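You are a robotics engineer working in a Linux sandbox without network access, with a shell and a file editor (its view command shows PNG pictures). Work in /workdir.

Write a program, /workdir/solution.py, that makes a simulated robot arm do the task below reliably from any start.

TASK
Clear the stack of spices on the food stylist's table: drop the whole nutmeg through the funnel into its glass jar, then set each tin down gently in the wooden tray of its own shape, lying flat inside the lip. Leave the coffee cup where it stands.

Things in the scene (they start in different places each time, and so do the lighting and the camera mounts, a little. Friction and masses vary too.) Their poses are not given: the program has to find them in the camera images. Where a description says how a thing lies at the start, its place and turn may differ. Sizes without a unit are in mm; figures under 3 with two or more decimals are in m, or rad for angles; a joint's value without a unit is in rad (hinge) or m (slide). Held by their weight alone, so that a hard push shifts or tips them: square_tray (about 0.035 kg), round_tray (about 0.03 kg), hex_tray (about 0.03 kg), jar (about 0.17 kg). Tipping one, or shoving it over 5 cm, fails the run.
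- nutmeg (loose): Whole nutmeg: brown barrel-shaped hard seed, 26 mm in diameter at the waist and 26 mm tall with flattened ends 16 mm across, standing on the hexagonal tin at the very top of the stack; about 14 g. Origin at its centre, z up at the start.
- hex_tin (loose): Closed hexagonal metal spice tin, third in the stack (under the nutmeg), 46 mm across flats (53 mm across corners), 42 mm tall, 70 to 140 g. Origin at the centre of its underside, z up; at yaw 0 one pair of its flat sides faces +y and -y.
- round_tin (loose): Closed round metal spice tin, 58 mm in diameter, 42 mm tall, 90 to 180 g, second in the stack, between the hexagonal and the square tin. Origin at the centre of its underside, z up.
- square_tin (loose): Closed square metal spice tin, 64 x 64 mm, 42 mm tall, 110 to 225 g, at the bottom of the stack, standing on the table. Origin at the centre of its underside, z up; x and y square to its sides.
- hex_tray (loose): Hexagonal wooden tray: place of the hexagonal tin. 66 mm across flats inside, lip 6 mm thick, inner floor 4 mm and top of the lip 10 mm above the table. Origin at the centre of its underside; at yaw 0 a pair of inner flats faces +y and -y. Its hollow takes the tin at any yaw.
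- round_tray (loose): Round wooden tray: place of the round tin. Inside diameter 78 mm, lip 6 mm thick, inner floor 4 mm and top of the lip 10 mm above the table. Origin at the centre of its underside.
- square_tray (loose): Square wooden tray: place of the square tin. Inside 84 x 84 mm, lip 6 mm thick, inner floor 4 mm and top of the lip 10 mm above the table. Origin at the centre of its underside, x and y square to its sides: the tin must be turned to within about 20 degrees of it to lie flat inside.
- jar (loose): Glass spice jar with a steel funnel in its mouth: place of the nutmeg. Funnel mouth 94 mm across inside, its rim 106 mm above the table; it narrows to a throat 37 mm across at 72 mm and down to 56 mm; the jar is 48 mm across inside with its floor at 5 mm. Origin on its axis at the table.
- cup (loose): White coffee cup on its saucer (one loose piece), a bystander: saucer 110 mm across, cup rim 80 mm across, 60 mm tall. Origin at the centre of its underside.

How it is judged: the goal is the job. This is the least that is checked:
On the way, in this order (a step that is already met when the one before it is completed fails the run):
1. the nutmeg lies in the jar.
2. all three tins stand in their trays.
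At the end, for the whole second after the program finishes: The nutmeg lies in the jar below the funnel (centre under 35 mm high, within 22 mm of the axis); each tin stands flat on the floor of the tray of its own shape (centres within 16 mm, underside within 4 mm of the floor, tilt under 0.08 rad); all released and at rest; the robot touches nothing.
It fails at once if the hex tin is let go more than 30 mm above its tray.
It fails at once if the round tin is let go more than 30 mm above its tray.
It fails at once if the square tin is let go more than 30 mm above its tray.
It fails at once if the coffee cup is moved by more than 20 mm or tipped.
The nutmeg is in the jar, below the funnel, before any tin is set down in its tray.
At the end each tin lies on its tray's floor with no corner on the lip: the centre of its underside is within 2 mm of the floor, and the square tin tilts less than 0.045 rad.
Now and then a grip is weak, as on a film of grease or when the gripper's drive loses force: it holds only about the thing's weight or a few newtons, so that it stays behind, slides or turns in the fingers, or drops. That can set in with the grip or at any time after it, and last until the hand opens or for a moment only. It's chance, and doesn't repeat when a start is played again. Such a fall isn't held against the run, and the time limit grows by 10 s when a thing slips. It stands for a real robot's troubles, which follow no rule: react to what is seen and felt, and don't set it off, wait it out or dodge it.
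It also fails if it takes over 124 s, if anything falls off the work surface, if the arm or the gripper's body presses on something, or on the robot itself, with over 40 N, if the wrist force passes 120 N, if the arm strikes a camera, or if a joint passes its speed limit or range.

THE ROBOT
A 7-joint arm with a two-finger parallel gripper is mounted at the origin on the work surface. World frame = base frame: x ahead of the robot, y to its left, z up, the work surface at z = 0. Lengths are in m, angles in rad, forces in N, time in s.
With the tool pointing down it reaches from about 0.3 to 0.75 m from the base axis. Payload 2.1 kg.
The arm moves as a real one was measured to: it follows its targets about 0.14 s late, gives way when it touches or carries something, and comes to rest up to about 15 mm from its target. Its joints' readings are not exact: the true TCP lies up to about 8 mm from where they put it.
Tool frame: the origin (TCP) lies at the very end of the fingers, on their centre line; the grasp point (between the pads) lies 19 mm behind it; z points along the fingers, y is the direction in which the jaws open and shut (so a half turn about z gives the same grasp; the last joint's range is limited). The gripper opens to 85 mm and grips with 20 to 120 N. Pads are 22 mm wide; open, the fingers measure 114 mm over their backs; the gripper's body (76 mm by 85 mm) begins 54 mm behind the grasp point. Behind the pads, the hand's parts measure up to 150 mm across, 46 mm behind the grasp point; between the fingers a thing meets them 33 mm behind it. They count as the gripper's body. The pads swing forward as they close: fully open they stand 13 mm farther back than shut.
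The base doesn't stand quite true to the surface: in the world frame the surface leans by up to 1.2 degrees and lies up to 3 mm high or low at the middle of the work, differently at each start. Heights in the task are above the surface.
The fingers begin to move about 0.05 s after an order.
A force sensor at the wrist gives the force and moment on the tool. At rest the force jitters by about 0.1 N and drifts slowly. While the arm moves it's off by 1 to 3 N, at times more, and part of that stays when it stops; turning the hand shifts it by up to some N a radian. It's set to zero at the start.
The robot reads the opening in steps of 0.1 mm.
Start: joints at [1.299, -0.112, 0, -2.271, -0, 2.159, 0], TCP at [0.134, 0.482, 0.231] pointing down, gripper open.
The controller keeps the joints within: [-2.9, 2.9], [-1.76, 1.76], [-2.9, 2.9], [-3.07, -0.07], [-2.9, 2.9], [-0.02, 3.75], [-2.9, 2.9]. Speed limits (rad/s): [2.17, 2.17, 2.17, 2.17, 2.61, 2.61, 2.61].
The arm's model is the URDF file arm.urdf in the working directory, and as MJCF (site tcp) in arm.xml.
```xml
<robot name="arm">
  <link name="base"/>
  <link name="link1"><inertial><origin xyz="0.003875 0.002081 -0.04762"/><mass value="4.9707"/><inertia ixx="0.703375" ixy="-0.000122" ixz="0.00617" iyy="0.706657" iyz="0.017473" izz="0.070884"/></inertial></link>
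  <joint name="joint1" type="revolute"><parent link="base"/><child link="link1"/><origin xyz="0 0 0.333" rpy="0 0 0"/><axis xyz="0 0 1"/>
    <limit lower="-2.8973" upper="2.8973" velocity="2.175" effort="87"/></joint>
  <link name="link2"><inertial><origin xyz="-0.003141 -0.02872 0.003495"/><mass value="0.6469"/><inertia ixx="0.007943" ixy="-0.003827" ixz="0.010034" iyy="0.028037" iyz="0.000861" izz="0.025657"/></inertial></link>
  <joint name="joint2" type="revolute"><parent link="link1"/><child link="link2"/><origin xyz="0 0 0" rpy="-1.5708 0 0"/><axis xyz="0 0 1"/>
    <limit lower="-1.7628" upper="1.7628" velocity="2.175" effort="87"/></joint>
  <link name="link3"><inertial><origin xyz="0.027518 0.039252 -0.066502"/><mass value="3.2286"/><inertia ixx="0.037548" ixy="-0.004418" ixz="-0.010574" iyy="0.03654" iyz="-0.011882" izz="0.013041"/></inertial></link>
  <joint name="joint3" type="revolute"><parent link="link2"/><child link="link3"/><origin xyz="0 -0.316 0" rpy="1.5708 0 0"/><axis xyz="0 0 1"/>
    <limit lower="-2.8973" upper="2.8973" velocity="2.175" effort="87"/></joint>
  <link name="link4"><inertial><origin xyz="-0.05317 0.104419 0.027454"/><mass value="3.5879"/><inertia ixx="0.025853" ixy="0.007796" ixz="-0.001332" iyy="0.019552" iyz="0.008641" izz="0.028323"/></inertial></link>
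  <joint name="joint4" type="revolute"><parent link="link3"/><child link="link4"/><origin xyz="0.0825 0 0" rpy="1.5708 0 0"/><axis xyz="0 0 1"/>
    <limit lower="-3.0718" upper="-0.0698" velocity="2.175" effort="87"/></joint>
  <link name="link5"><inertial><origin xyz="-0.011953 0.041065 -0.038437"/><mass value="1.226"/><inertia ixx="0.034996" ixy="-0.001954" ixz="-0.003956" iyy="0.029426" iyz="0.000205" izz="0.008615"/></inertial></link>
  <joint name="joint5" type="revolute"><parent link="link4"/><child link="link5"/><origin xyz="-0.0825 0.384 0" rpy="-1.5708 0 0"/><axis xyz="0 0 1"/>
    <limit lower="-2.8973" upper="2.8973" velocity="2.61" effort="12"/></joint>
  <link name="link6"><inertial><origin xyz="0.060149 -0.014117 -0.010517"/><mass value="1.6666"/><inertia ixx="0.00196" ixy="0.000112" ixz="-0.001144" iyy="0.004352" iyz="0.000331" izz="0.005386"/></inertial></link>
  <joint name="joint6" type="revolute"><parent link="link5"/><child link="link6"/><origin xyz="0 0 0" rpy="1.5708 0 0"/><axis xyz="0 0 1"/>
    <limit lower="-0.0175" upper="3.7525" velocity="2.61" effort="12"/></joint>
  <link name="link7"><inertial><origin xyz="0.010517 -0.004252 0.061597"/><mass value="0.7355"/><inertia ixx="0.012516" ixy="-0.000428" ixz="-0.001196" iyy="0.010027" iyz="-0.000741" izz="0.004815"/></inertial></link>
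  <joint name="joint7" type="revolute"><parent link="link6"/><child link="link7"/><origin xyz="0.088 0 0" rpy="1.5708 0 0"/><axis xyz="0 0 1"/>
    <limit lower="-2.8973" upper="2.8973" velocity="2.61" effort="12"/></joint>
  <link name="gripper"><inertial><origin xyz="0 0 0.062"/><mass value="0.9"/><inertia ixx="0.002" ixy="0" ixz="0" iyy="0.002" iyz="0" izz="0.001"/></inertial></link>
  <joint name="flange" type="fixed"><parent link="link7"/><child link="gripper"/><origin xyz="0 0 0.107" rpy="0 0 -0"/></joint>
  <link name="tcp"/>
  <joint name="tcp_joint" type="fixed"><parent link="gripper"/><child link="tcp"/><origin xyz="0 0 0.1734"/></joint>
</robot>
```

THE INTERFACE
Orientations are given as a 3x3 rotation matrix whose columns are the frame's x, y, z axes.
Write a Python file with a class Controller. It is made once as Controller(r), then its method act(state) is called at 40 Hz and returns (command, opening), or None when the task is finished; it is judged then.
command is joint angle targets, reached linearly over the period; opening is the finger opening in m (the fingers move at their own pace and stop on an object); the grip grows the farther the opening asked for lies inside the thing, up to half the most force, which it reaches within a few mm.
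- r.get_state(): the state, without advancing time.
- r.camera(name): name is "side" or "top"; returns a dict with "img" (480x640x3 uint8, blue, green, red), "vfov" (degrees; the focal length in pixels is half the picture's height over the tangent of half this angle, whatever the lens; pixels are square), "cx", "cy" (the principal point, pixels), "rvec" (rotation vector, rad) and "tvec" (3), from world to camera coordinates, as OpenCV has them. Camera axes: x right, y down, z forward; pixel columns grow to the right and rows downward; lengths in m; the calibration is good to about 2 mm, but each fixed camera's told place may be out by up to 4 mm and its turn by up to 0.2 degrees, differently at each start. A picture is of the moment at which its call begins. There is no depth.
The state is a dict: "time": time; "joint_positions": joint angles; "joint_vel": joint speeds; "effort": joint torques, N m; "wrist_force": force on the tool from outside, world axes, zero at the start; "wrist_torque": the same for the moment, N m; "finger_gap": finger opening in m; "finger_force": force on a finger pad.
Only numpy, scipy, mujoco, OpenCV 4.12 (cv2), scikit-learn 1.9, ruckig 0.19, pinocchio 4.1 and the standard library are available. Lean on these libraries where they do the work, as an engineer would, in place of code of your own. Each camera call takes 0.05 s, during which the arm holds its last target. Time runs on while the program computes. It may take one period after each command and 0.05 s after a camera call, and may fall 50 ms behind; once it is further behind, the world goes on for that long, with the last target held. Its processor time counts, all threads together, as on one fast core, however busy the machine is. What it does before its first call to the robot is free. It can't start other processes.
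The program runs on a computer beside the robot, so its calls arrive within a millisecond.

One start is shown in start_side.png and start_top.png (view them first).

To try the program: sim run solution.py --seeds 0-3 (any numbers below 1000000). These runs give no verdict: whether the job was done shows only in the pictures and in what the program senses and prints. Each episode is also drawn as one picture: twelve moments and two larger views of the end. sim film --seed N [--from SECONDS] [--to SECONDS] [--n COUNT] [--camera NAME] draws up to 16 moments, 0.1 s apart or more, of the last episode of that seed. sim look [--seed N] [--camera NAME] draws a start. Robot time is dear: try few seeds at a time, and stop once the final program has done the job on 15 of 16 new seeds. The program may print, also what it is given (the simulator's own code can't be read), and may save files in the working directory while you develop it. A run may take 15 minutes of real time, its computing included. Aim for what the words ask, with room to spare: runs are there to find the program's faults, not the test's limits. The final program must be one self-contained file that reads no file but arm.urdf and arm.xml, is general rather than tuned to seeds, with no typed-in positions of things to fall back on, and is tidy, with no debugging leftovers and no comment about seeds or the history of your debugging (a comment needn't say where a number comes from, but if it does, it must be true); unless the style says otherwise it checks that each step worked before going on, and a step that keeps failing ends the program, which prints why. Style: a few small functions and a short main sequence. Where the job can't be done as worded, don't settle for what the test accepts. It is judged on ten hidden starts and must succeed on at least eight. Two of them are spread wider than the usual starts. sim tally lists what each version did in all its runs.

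View /workdir/start_side.png

View /workdir/start_top.png

```bash
cd /workdir; ls -la; cat arm.xml; sim --help; nproc; python -V
```

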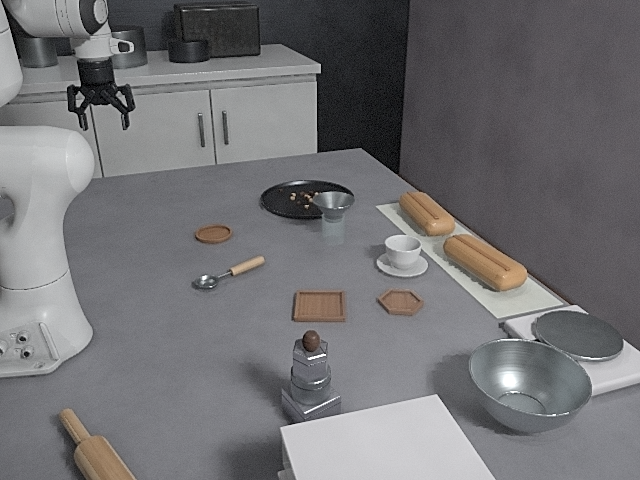

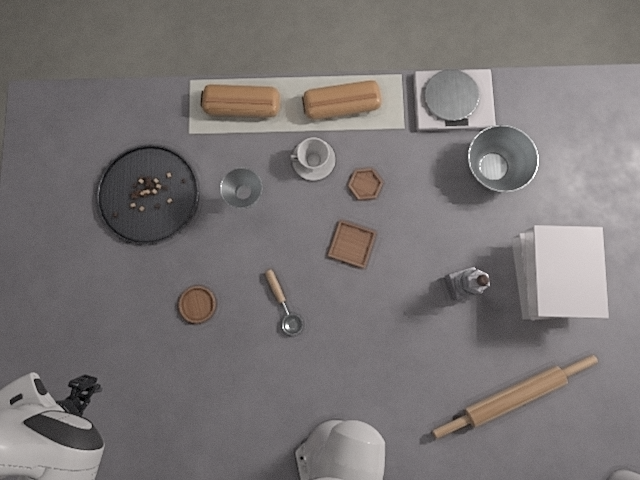

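```text
total 864
drwxr-xr-x  3 agent agent   4096 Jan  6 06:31 .
drwxr-xr-x 23 root  root    4096 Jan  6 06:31 ..
-rw-r--r--  1 agent agent   3563 Jan  1  1970 arm.urdf
-rw-r--r--  1 agent agent   2529 Jan  1  1970 arm.xml
drwxr-xr-x  2 agent agent   4096 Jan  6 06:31 pics
-rw-r--r--  1 agent agent 453018 Jan  1  1970 start_side.png
-rw-r--r--  1 agent agent 405792 Jan  1  1970 start_top.png
<mujoco model="arm">
  <compiler angle="radian" eulerseq="XYZ"/>
  <worldbody>
    <body name="link1" pos="0 0 0.333" euler="0 0 0">
      <joint name="joint1" axis="0 0 1" range="-2.8973 2.8973" armature="0.22"/>
      <inertial pos="0.003875 0.002081 -0.04762" mass="4.9707" fullinertia="0.703375 0.706657 0.070884 -0.000122 0.00617 0.017473"/>
      <body name="link2" pos="0 0 0" euler="-1.5708 0 0">
        <joint name="joint2" axis="0 0 1" range="-1.7628 1.7628" armature="0.194"/>
        <inertial pos="-0.003141 -0.02872 0.003495" mass="0.6469" fullinertia="0.007943 0.028037 0.025657 -0.003827 0.010034 0.000861"/>
        <body name="link3" pos="0 -0.316 0" euler="1.5708 0 0">
          <joint name="joint3" axis="0 0 1" range="-2.8973 2.8973" armature="0.172"/>
          <inertial pos="0.027518 0.039252 -0.066502" mass="3.2286" fullinertia="0.037548 0.03654 0.013041 -0.004418 -0.010574 -0.011882"/>
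          <body name="link4" pos="0.0825 0 0" euler="1.5708 0 0">
            <joint name="joint4" axis="0 0 1" range="-3.0718 -0.0698" armature="0.162"/>
            <inertial pos="-0.05317 0.104419 0.027454" mass="3.5879" fullinertia="0.025853 0.019552 0.028323 0.007796 -0.001332 0.008641"/>
            <body name="link5" pos="-0.0825 0.384 0" euler="-1.5708 0 0">
              <joint name="joint5" axis="0 0 1" range="-2.8973 2.8973" armature="0.018"/>
              <inertial pos="-0.011953 0.041065 -0.038437" mass="1.226" fullinertia="0.034996 0.029426 0.008615 -0.001954 -0.003956 0.000205"/>
              <body name="link6" pos="0 0 0" euler="1.5708 0 0">
                <joint name="joint6" axis="0 0 1" range="-0.0175 3.7525" armature="0.047"/>
                <inertial pos="0.060149 -0.014117 -0.010517" mass="1.6666" fullinertia="0.00196 0.004352 0.005386 0.000112 -0.001144 0.000331"/>
                <body name="link7" pos="0.088 0 0" euler="1.5708 0 0">
                  <joint name="joint7" axis="0 0 1" range="-2.8973 2.8973" armature="0.038"/>
                  <inertial pos="0.010517 -0.004252 0.061597" mass="0.7355" fullinertia="0.012516 0.010027 0.004815 -0.000428 -0.001196 -0.000741"/>
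                  <body name="gripper" pos="0 0 0.107" euler="0 0 -0">
                    <inertial pos="0 0 0.062" mass="0.9" diaginertia="0.002 0.002 0.001"/>
                    <site name="tcp" pos="0 0 0.1734"/>
                  </body>
                </body>
              </body>
            </body>
          </body>
        </body>
      </body>
    </body>
  </worldbody>
</mujoco>usage: sim [-h] {run,look,film,tally} ...

positional arguments:
  {run,look,film,tally}

options:
  -h, --help            show this help message and exit
4
Python 3.13.15
```

```bash
cd /workdir; for c in run look film tally; do sim $c --help; done; sim look --seed 1; ls -la pics
```

```text
usage: sim run [-h] [--seeds SEEDS] [--film] program

positional arguments:
  program

options:
  -h, --help     show this help message and exit
  --seeds SEEDS
  --film
usage: sim look [-h] [--seed SEED] [--camera CAMERA]

options:
  -h, --help       show this help message and exit
  --seed SEED
  --camera CAMERA
usage: sim film [-h] [--seed SEED] [--from START] [--to STOP] [--n N]
                [--camera CAMERA]

options:
  -h, --help       show this help message and exit
  --seed SEED
  --from START
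  --to STOP
  --n N
  --camera CAMERA
usage: sim tally [-h] [program]

positional arguments:
  program

options:
  -h, --help  show this help message and exit
picture: /workdir/pics/look_1.png
total 444
drwxr-xr-x 2 agent agent   4096 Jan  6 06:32 .
drwxr-xr-x 3 agent agent   4096 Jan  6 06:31 ..
-rw-r--r-- 1 agent agent 444105 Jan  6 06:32 look_1.png
```

```bash
cd /workdir; mkdir -p dev/data; cat > dev/cap.py <<'E'
import pickle, time, os, glob
class Controller:
    def __init__(s, r):
        s.r=r
    def act(s, st):
        d={n:[s.r.camera(n) for _ in range(3)] for n in ("top","side")}
        d['state']=st
        k=len(glob.glob('/workdir/dev/data/c*.pkl'))
        pickle.dump(d,open('/workdir/dev/data/c%d_%d.pkl'%(time.time_ns(),os.getpid()),'wb'))
        print(st); 
        for n in ("top","side"): print({k:v for k,v in d[n][0].items() if k!='img'})
        return None
E
time sim run dev/cap.py --seeds 0-1; ls dev/data pics
```

View /workdir/pics/look_1.png

```text
seed 0: ran (1.6 s)
  peaks (forces smoothed over 0.04 s; joint_speed as a share of its limit): {'wrist_N': 0.03, 'joint_speed': 0.0}
  printed:
    {'time': 0.0, 'joint_positions': array([ 1.29897753e+00, -1.11157124e-01, -1.09738906e-03, -2.27020047e+00,
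           -2.14921904e-07,  2.15908539e+00,  4.22819311e-05]), 'joint_vel': array([-0.00361723, -0.00156185, -0.0029363 ,  0.00011116,  0.00174992,
            0.00532061,  0.00046089]), 'effort': array([ 3.84566968e-02, -2.63816110e+01, -5.00516440e-03,  2.22839628e+01,
            5.69923785e-01,  2.41541471e+00, -3.70994117e-02]), 'wrist_force': array([0., 0., 0.]), 'wrist_torque': array([-0.00401283, -0.00259565, -0.00603593]), 'finger_force': 0.0, 'finger_gap': 0.085386}
    {'vfov': 50.65557954136909, 'cx': 310.1451139006095, 'cy': 236.9434758379136, 'rvec': array([ 2.08149666, -2.13612229,  0.20524404]), 'tvec': array([0.0354154 , 0.52319413, 1.14268324])}
    {'vfov': 45.21991199067869, 'cx': 313.2925968314766, 'cy': 238.7334837074057, 'rvec': array([ 1.98589189, -0.30396878,  0.20267377]), 'tvec': array([-0.48675501,  0.16984492,  1.02458537])}
seed 1: ran (1.6 s)
  peaks (forces smoothed over 0.04 s; joint_speed as a share of its limit): {'wrist_N': 0.03, 'joint_speed': 0.0}
  printed:
    {'time': 0.0, 'joint_positions': array([ 1.29900452e+00, -1.11137359e-01, -1.13000457e-03, -2.27023083e+00,
            7.35545390e-06,  2.15915352e+00, -1.13832963e-05]), 'joint_vel': array([-0.00309944, -0.00031009,  0.00391004,  0.00295413,  0.00211477,
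            0.00290619,  0.00155008]), 'effort': array([ -0.30076404, -25.96764533,  -0.37081943,  22.43072102,
             0.57784127,   2.45162626,  -0.03567492]), 'wrist_force': array([0., 0., 0.]), 'wrist_torque': array([ 0.00595632, -0.01362778,  0.00403192]), 'finger_force': 0.0, 'finger_gap': 0.085386}
    {'vfov': 50.65557954136909, 'cx': 310.1451139006095, 'cy': 236.9434758379136, 'rvec': array([ 2.07295422, -2.16054123,  0.20596447]), 'tvec': array([0.05683374, 0.52222225, 1.1694974 ])}
    {'vfov': 45.21991199067869, 'cx': 313.2925968314766, 'cy': 238.7334837074057, 'rvec': array([ 2.00654753, -0.35109614,  0.16171839]), 'tvec': array([-0.47265611,  0.19762118,  1.02445597])}
2 run
dev/data:
c1799217146054572975_992.pkl
c1799217147483236942_993.pkl

pics:
look_1.png

real	0m9.749s
user	0m0.033s
sys	0m0.009s
```

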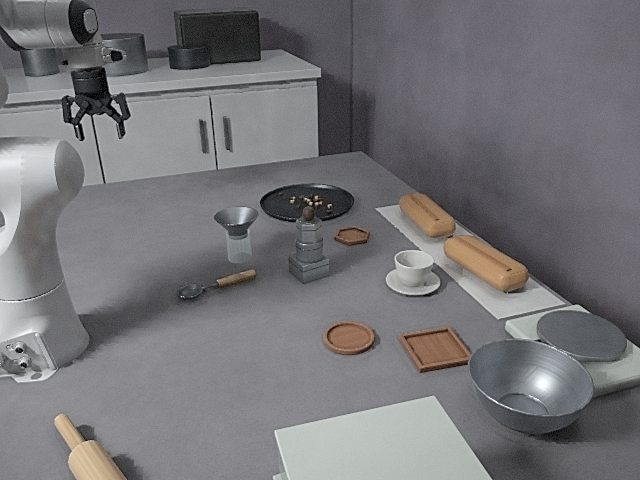

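```bash
cd /workdir; rm dev/data/*; cat > dev/cap.py <<'E'
import pickle, time, os, glob
class Controller:
    def __init__(s, r):
        s.r=r
    def act(s, st):
        d={n:[s.r.camera(n) for _ in range(4)] for n in ("top","side")}
        f='c%d_%d.pkl'%(time.time_ns(),os.getpid())
        pickle.dump(d,open('/workdir/dev/data/'+f,'wb'))
        print(f)
        return None
E
time sim run dev/cap.py --seeds 0-29 > dev/cap.log; cat > dev/ren.py <<'E'
import re,os
t=open('dev/cap.log').read()
for s,f in re.findall(r'seed (\d+):.*?(c\d+_\d+\.pkl)',t,re.S): os.rename('dev/data/'+f,'dev/data/s%s.pkl'%s)
E
python dev/ren.py; ls dev/data pics
cat > dev/mont.py <<'E'
import pickle,cv2,numpy as np
for n in ('top','side'):
  for b in range(0,30,15):
    ims=[pickle.load(open(f'dev/data/s{s}.pkl','rb'))[n][0]['img'] for s in range(b,b+15)]
    ims=[cv2.putText(i[30:400,80:580].copy() if n=='top' else i[110:480,100:600].copy(),str(b+k),(5,20),0,.7,(0,255,255),2) for k,i in enumerate(ims)]
    ims.append(ims[0]*0)
    cv2.imwrite(f'dev/m_{n}{b}.png',np.vstack([np.hstack(ims[i:i+4]) for i in range(0,16,4)]))
E
python dev/mont.py
```

```text
dev/data:
s0.pkl
s1.pkl
s10.pkl
s11.pkl
s12.pkl
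s13.pkl
s14.pkl
s15.pkl
s16.pkl
s17.pkl
s18.pkl
s19.pkl
s2.pkl
s20.pkl
s21.pkl
s22.pkl
s23.pkl
s24.pkl
s25.pkl
s26.pkl
s27.pkl
s28.pkl
s29.pkl
s3.pkl
s4.pkl
s5.pkl
s6.pkl
s7.pkl
s8.pkl
s9.pkl

pics:
look_1.png

real	1m11.935s
user	0m0.037s
sys	0m0.011s
```

View /workdir/dev/m_top0.png

View /workdir/dev/m_side0.png

View /workdir/dev/m_top15.png

View /workdir/dev/m_side15.png

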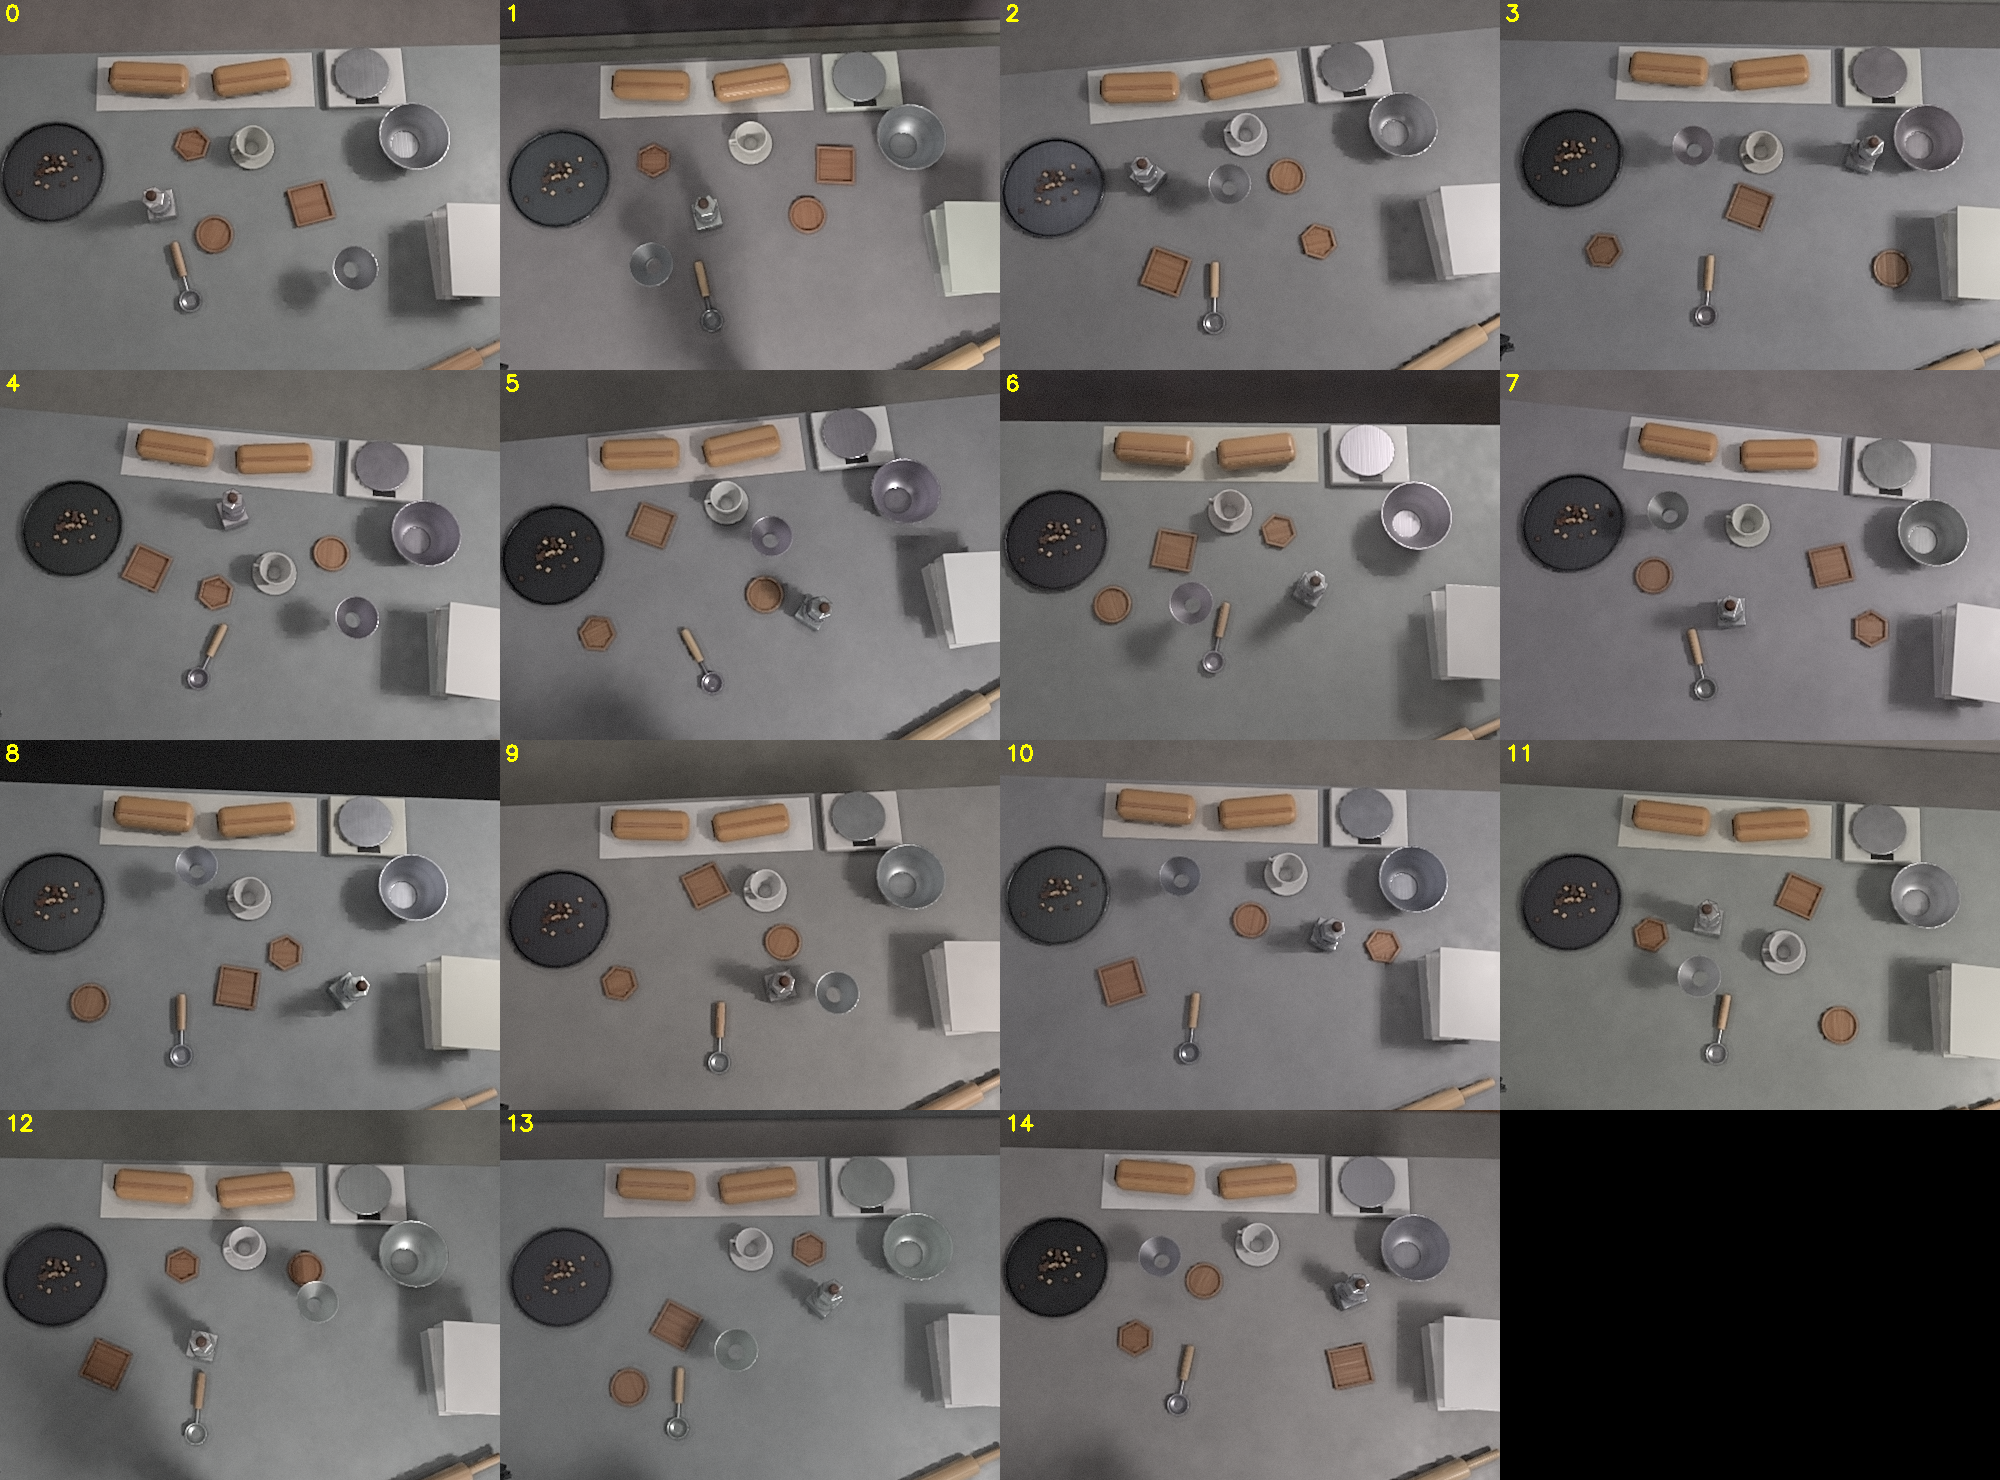

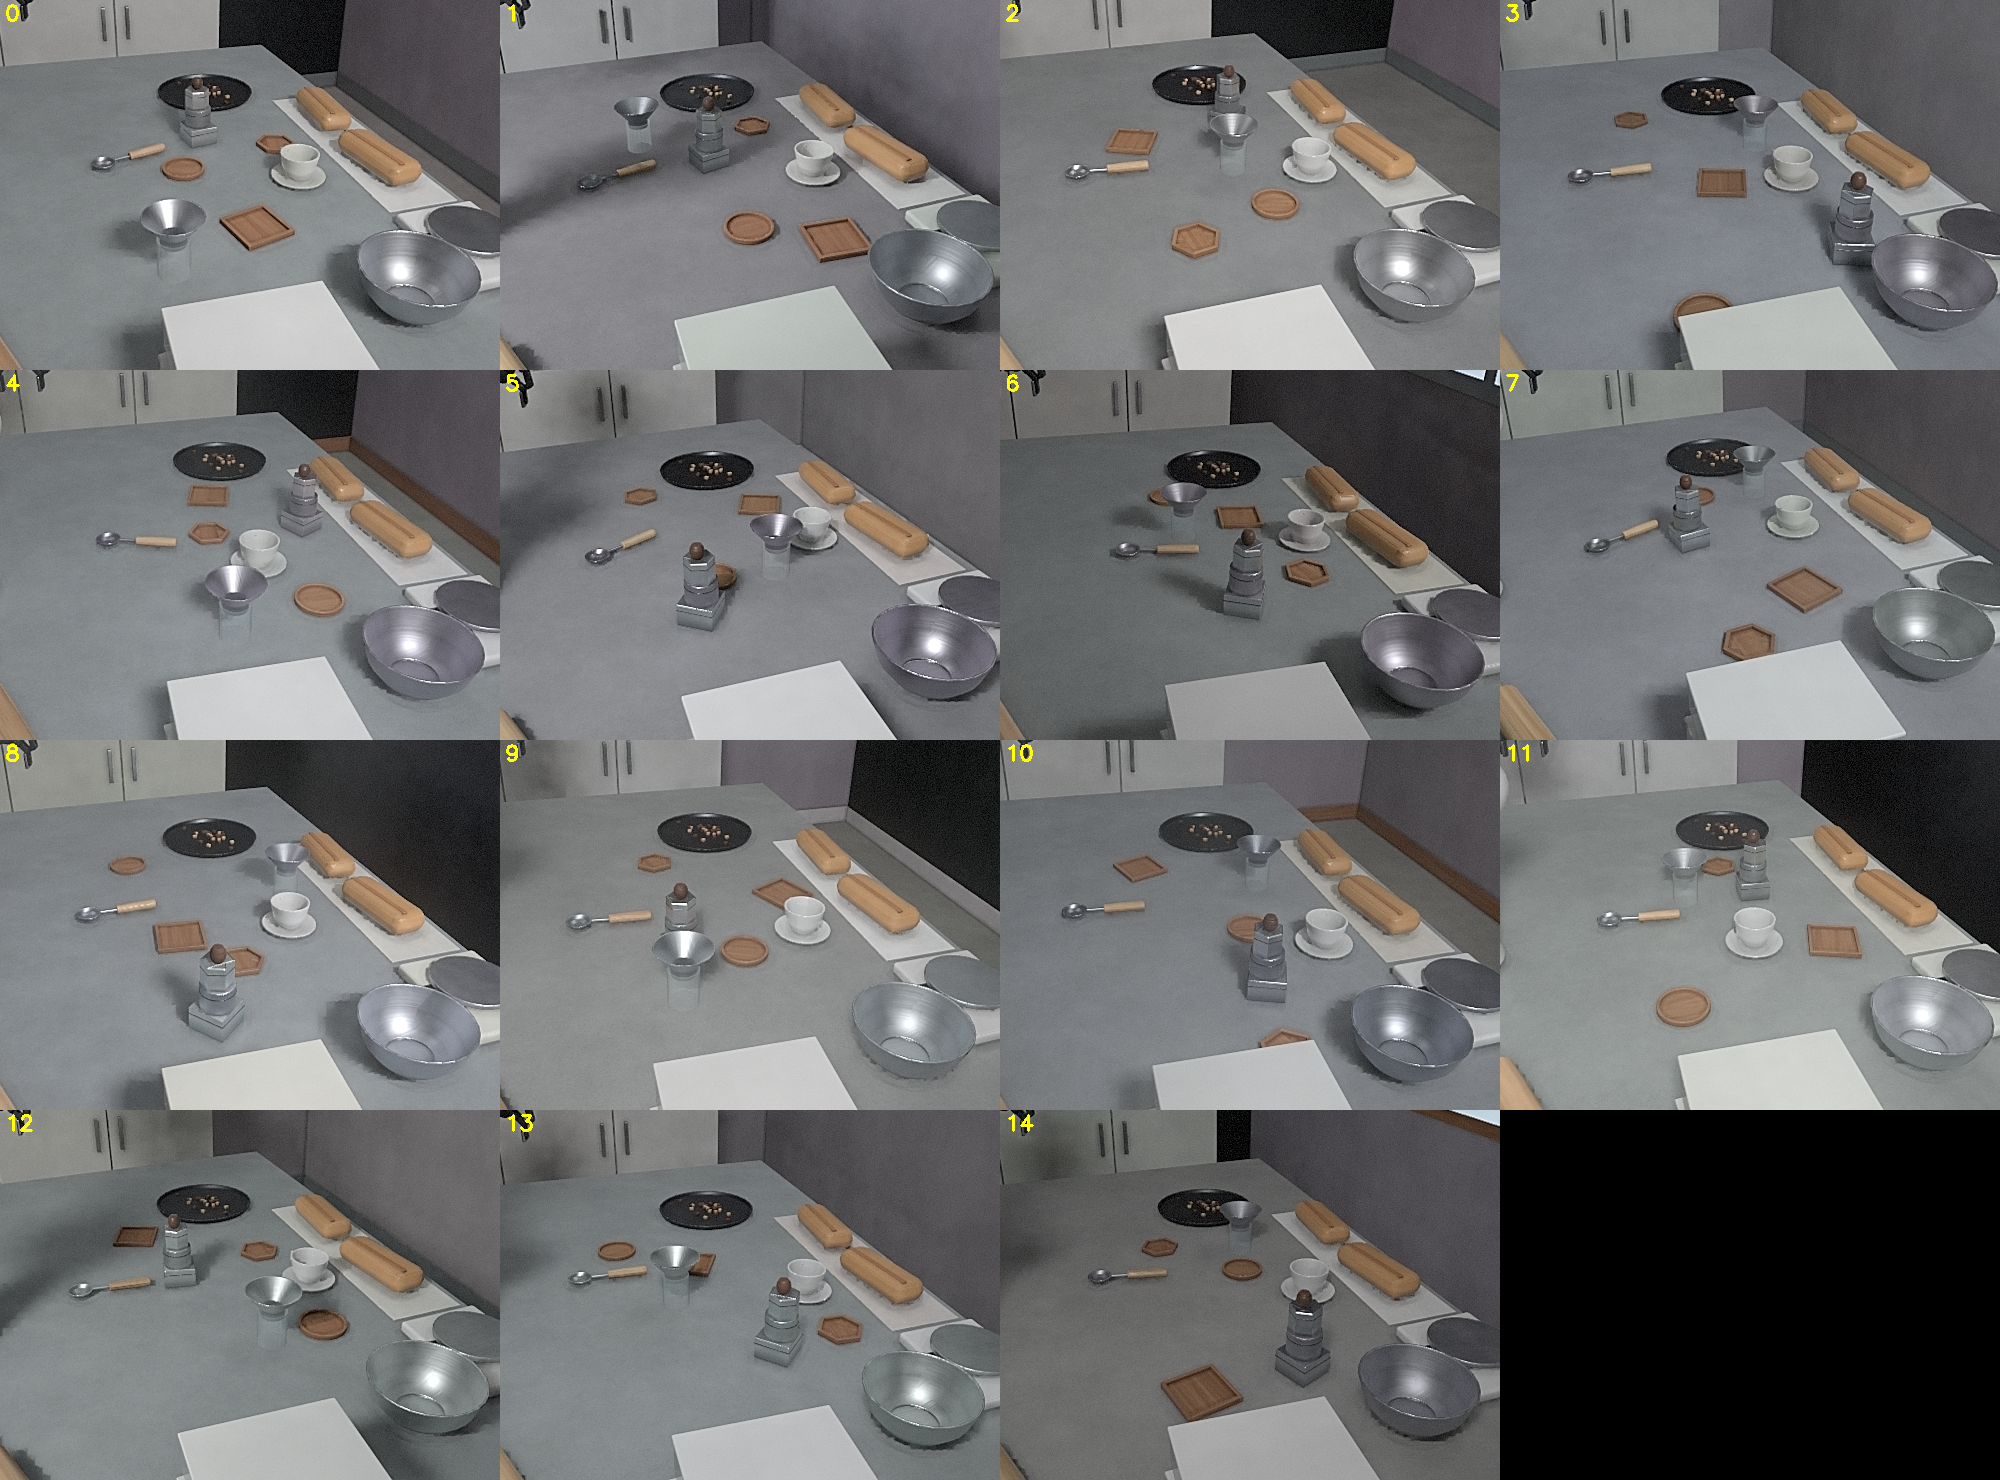

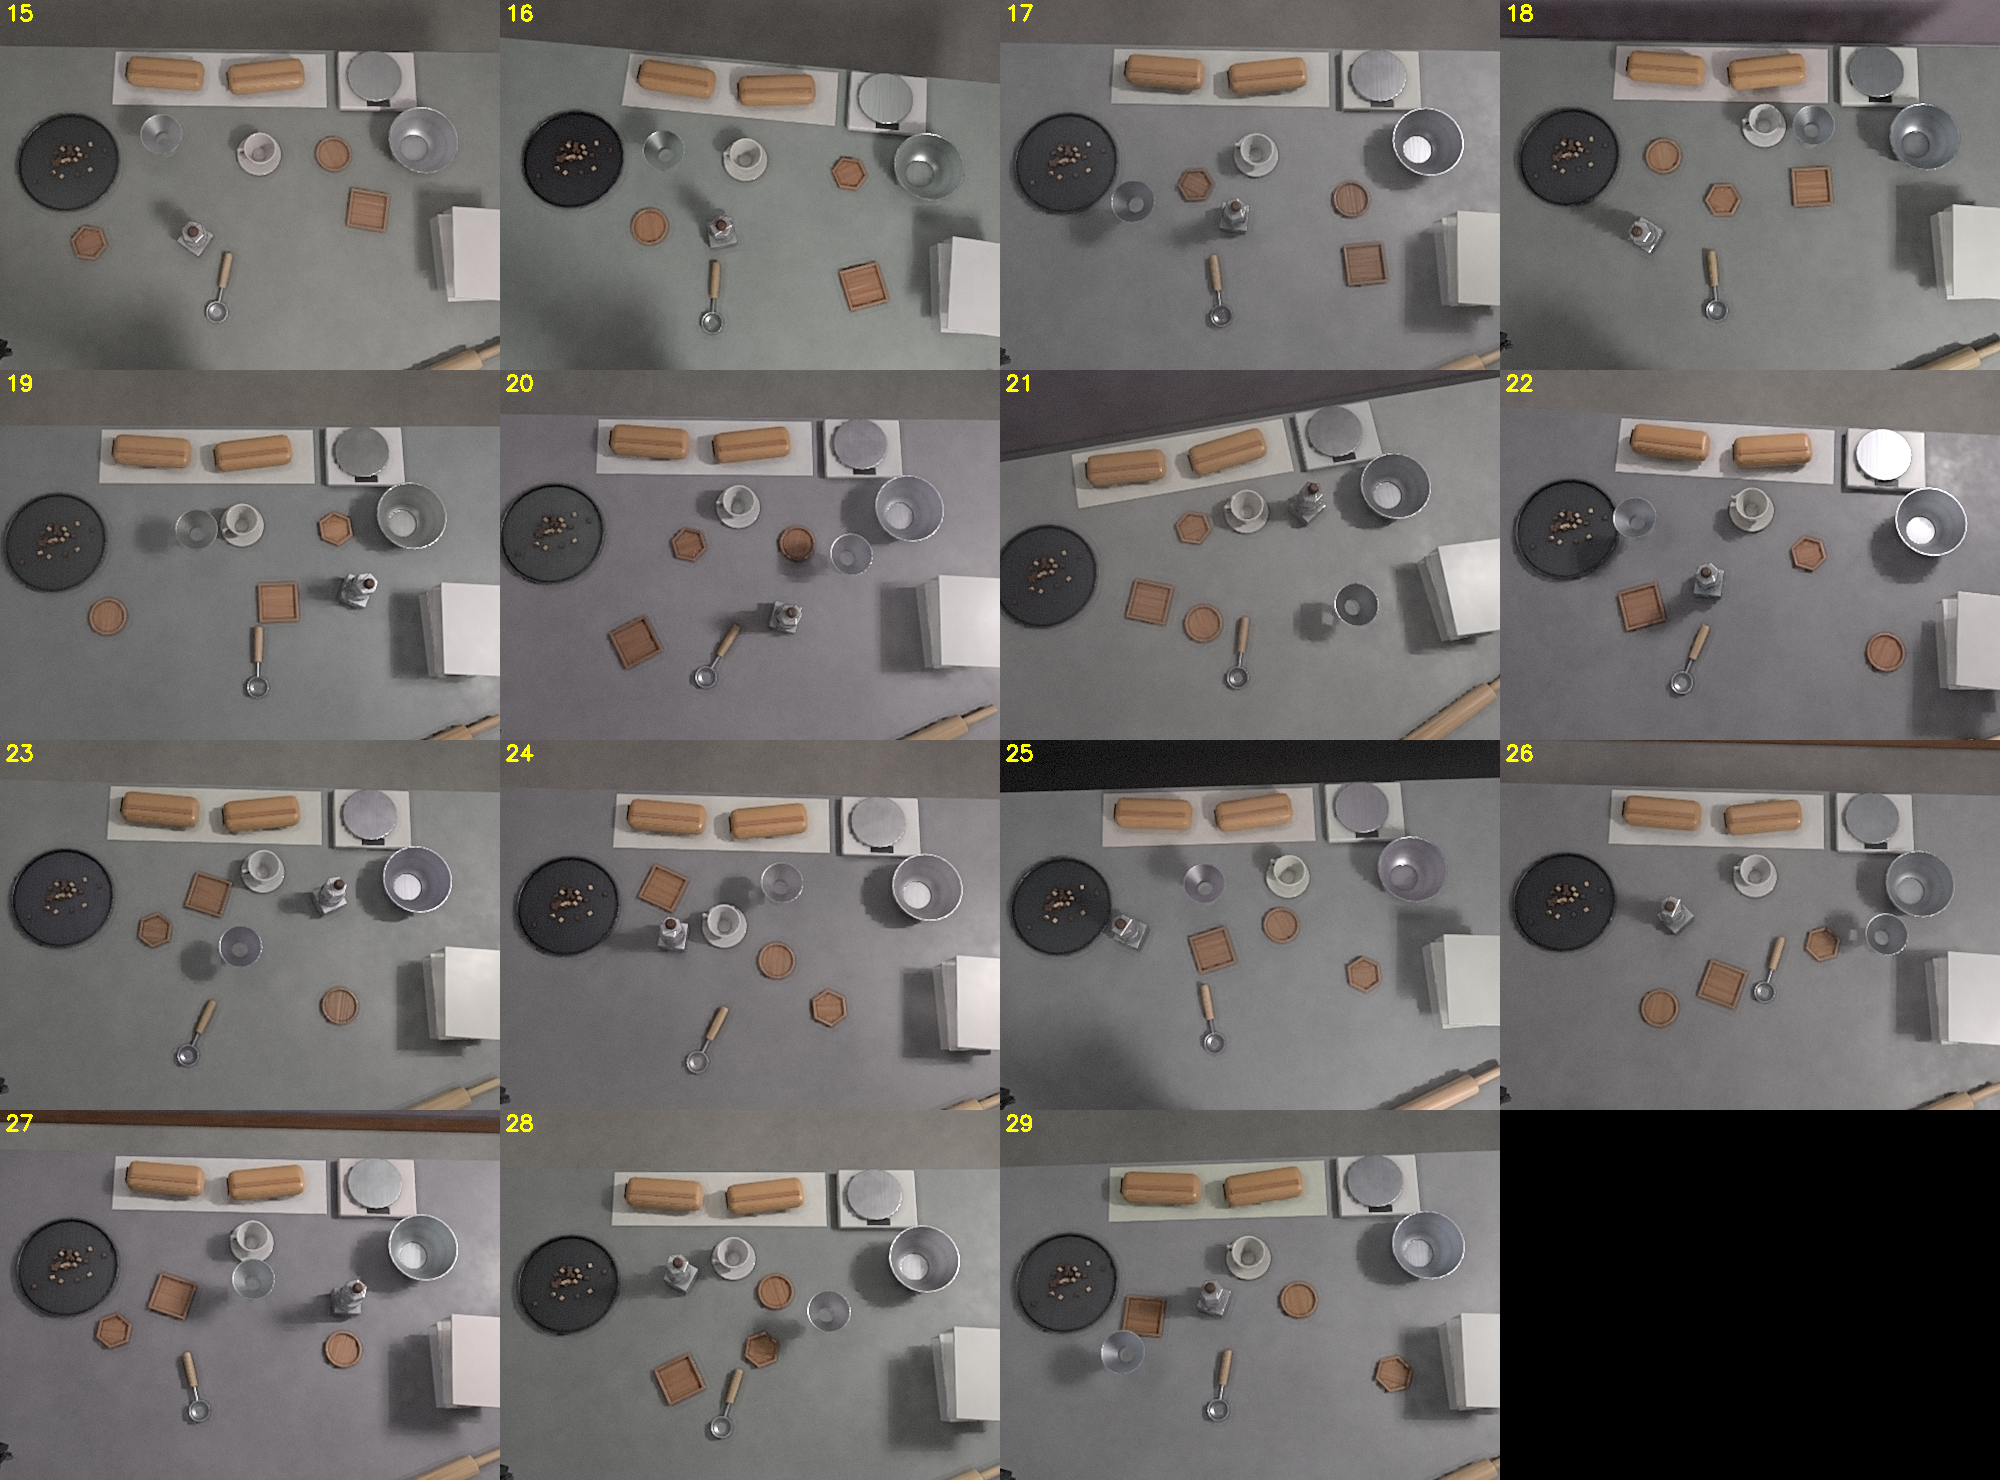

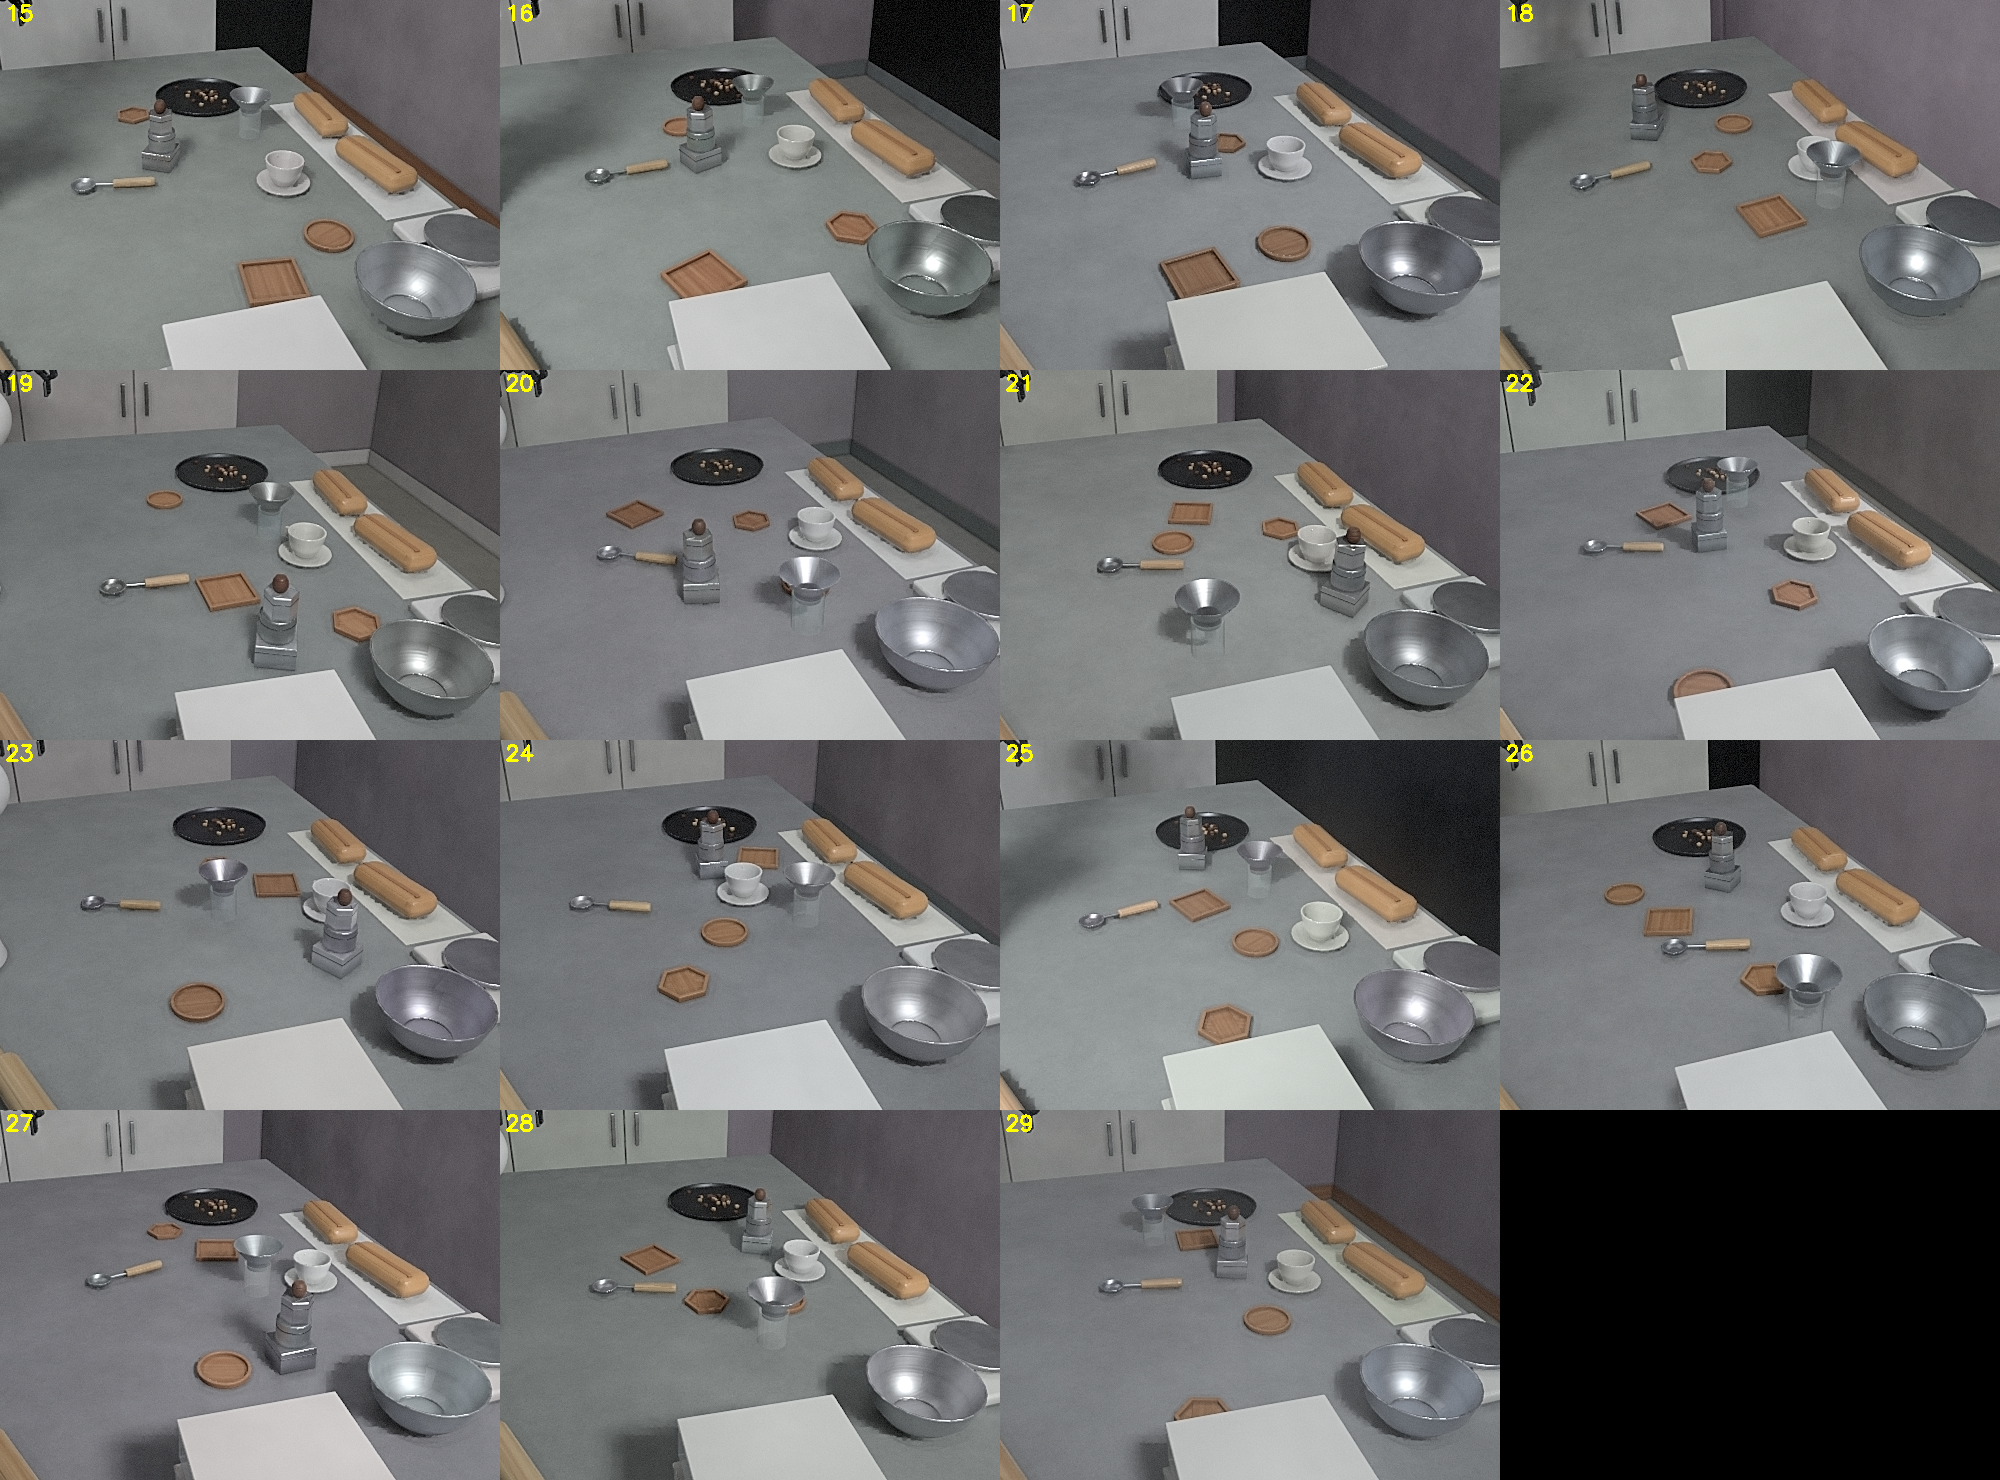

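```bash
cd /workdir; cat > dev/z.py <<'E'
import pickle,cv2,numpy as np
pos={0:((238,233),(298,225)),3:((445,183),(455,330)),9:((360,275),(280,280)),8:((430,280),(317,360)),25:((210,220),(290,205))}
rows=[]
for s,(a,b) in pos.items():
    d=pickle.load(open(f'dev/data/s{s}.pkl','rb'))
    if s==0:
        for n in d:
            c=d[n][0];R=cv2.Rodrigues(c['rvec'])[0];print(n,-R.T@c['tvec'],R[2]); 
            print(np.std([x['img'].astype(float) for x in d[n]],axis=0,ddof=1).mean((0,1)), [x['tvec'] for x in d[n]])
    r=[]
    for n,p in (('top',a),('side',b)):
        for im in (d[n][0]['img'],np.mean([x['img'] for x in d[n]],0).astype('u1')):
            r.append(cv2.resize(im[p[1]-50:p[1]+50,p[0]-50:p[0]+50],None,fx=4,fy=4,interpolation=cv2.INTER_CUBIC))
    rows.append(np.hstack(r))
cv2.imwrite('dev/z.png',np.vstack(rows[:4]))
E
python dev/z.py
```

View /workdir/dev/z.png

```text
top [0.2807659  0.0124379  1.22544977] [ 0.20322249  0.00786859 -0.97910097]
[2.24301674 2.2470005  2.24358473] [array([0.0354154 , 0.52319413, 1.14268324]), array([0.0354154 , 0.52319413, 1.14268324]), array([0.0354154 , 0.52319413, 1.14268324]), array([0.0354154 , 0.52319413, 1.14268324])]
side [ 0.20061557 -0.96507415  0.58646243] [ 0.27716806  0.86459939 -0.41910114]
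[3.00493799 3.00730592 3.00429364] [array([-0.48675501,  0.16984492,  1.02458537]), array([-0.48675501,  0.16984492,  1.02458537]), array([-0.48675501,  0.16984492,  1.02458537]), array([-0.48675501,  0.16984492,  1.02458537])]
```

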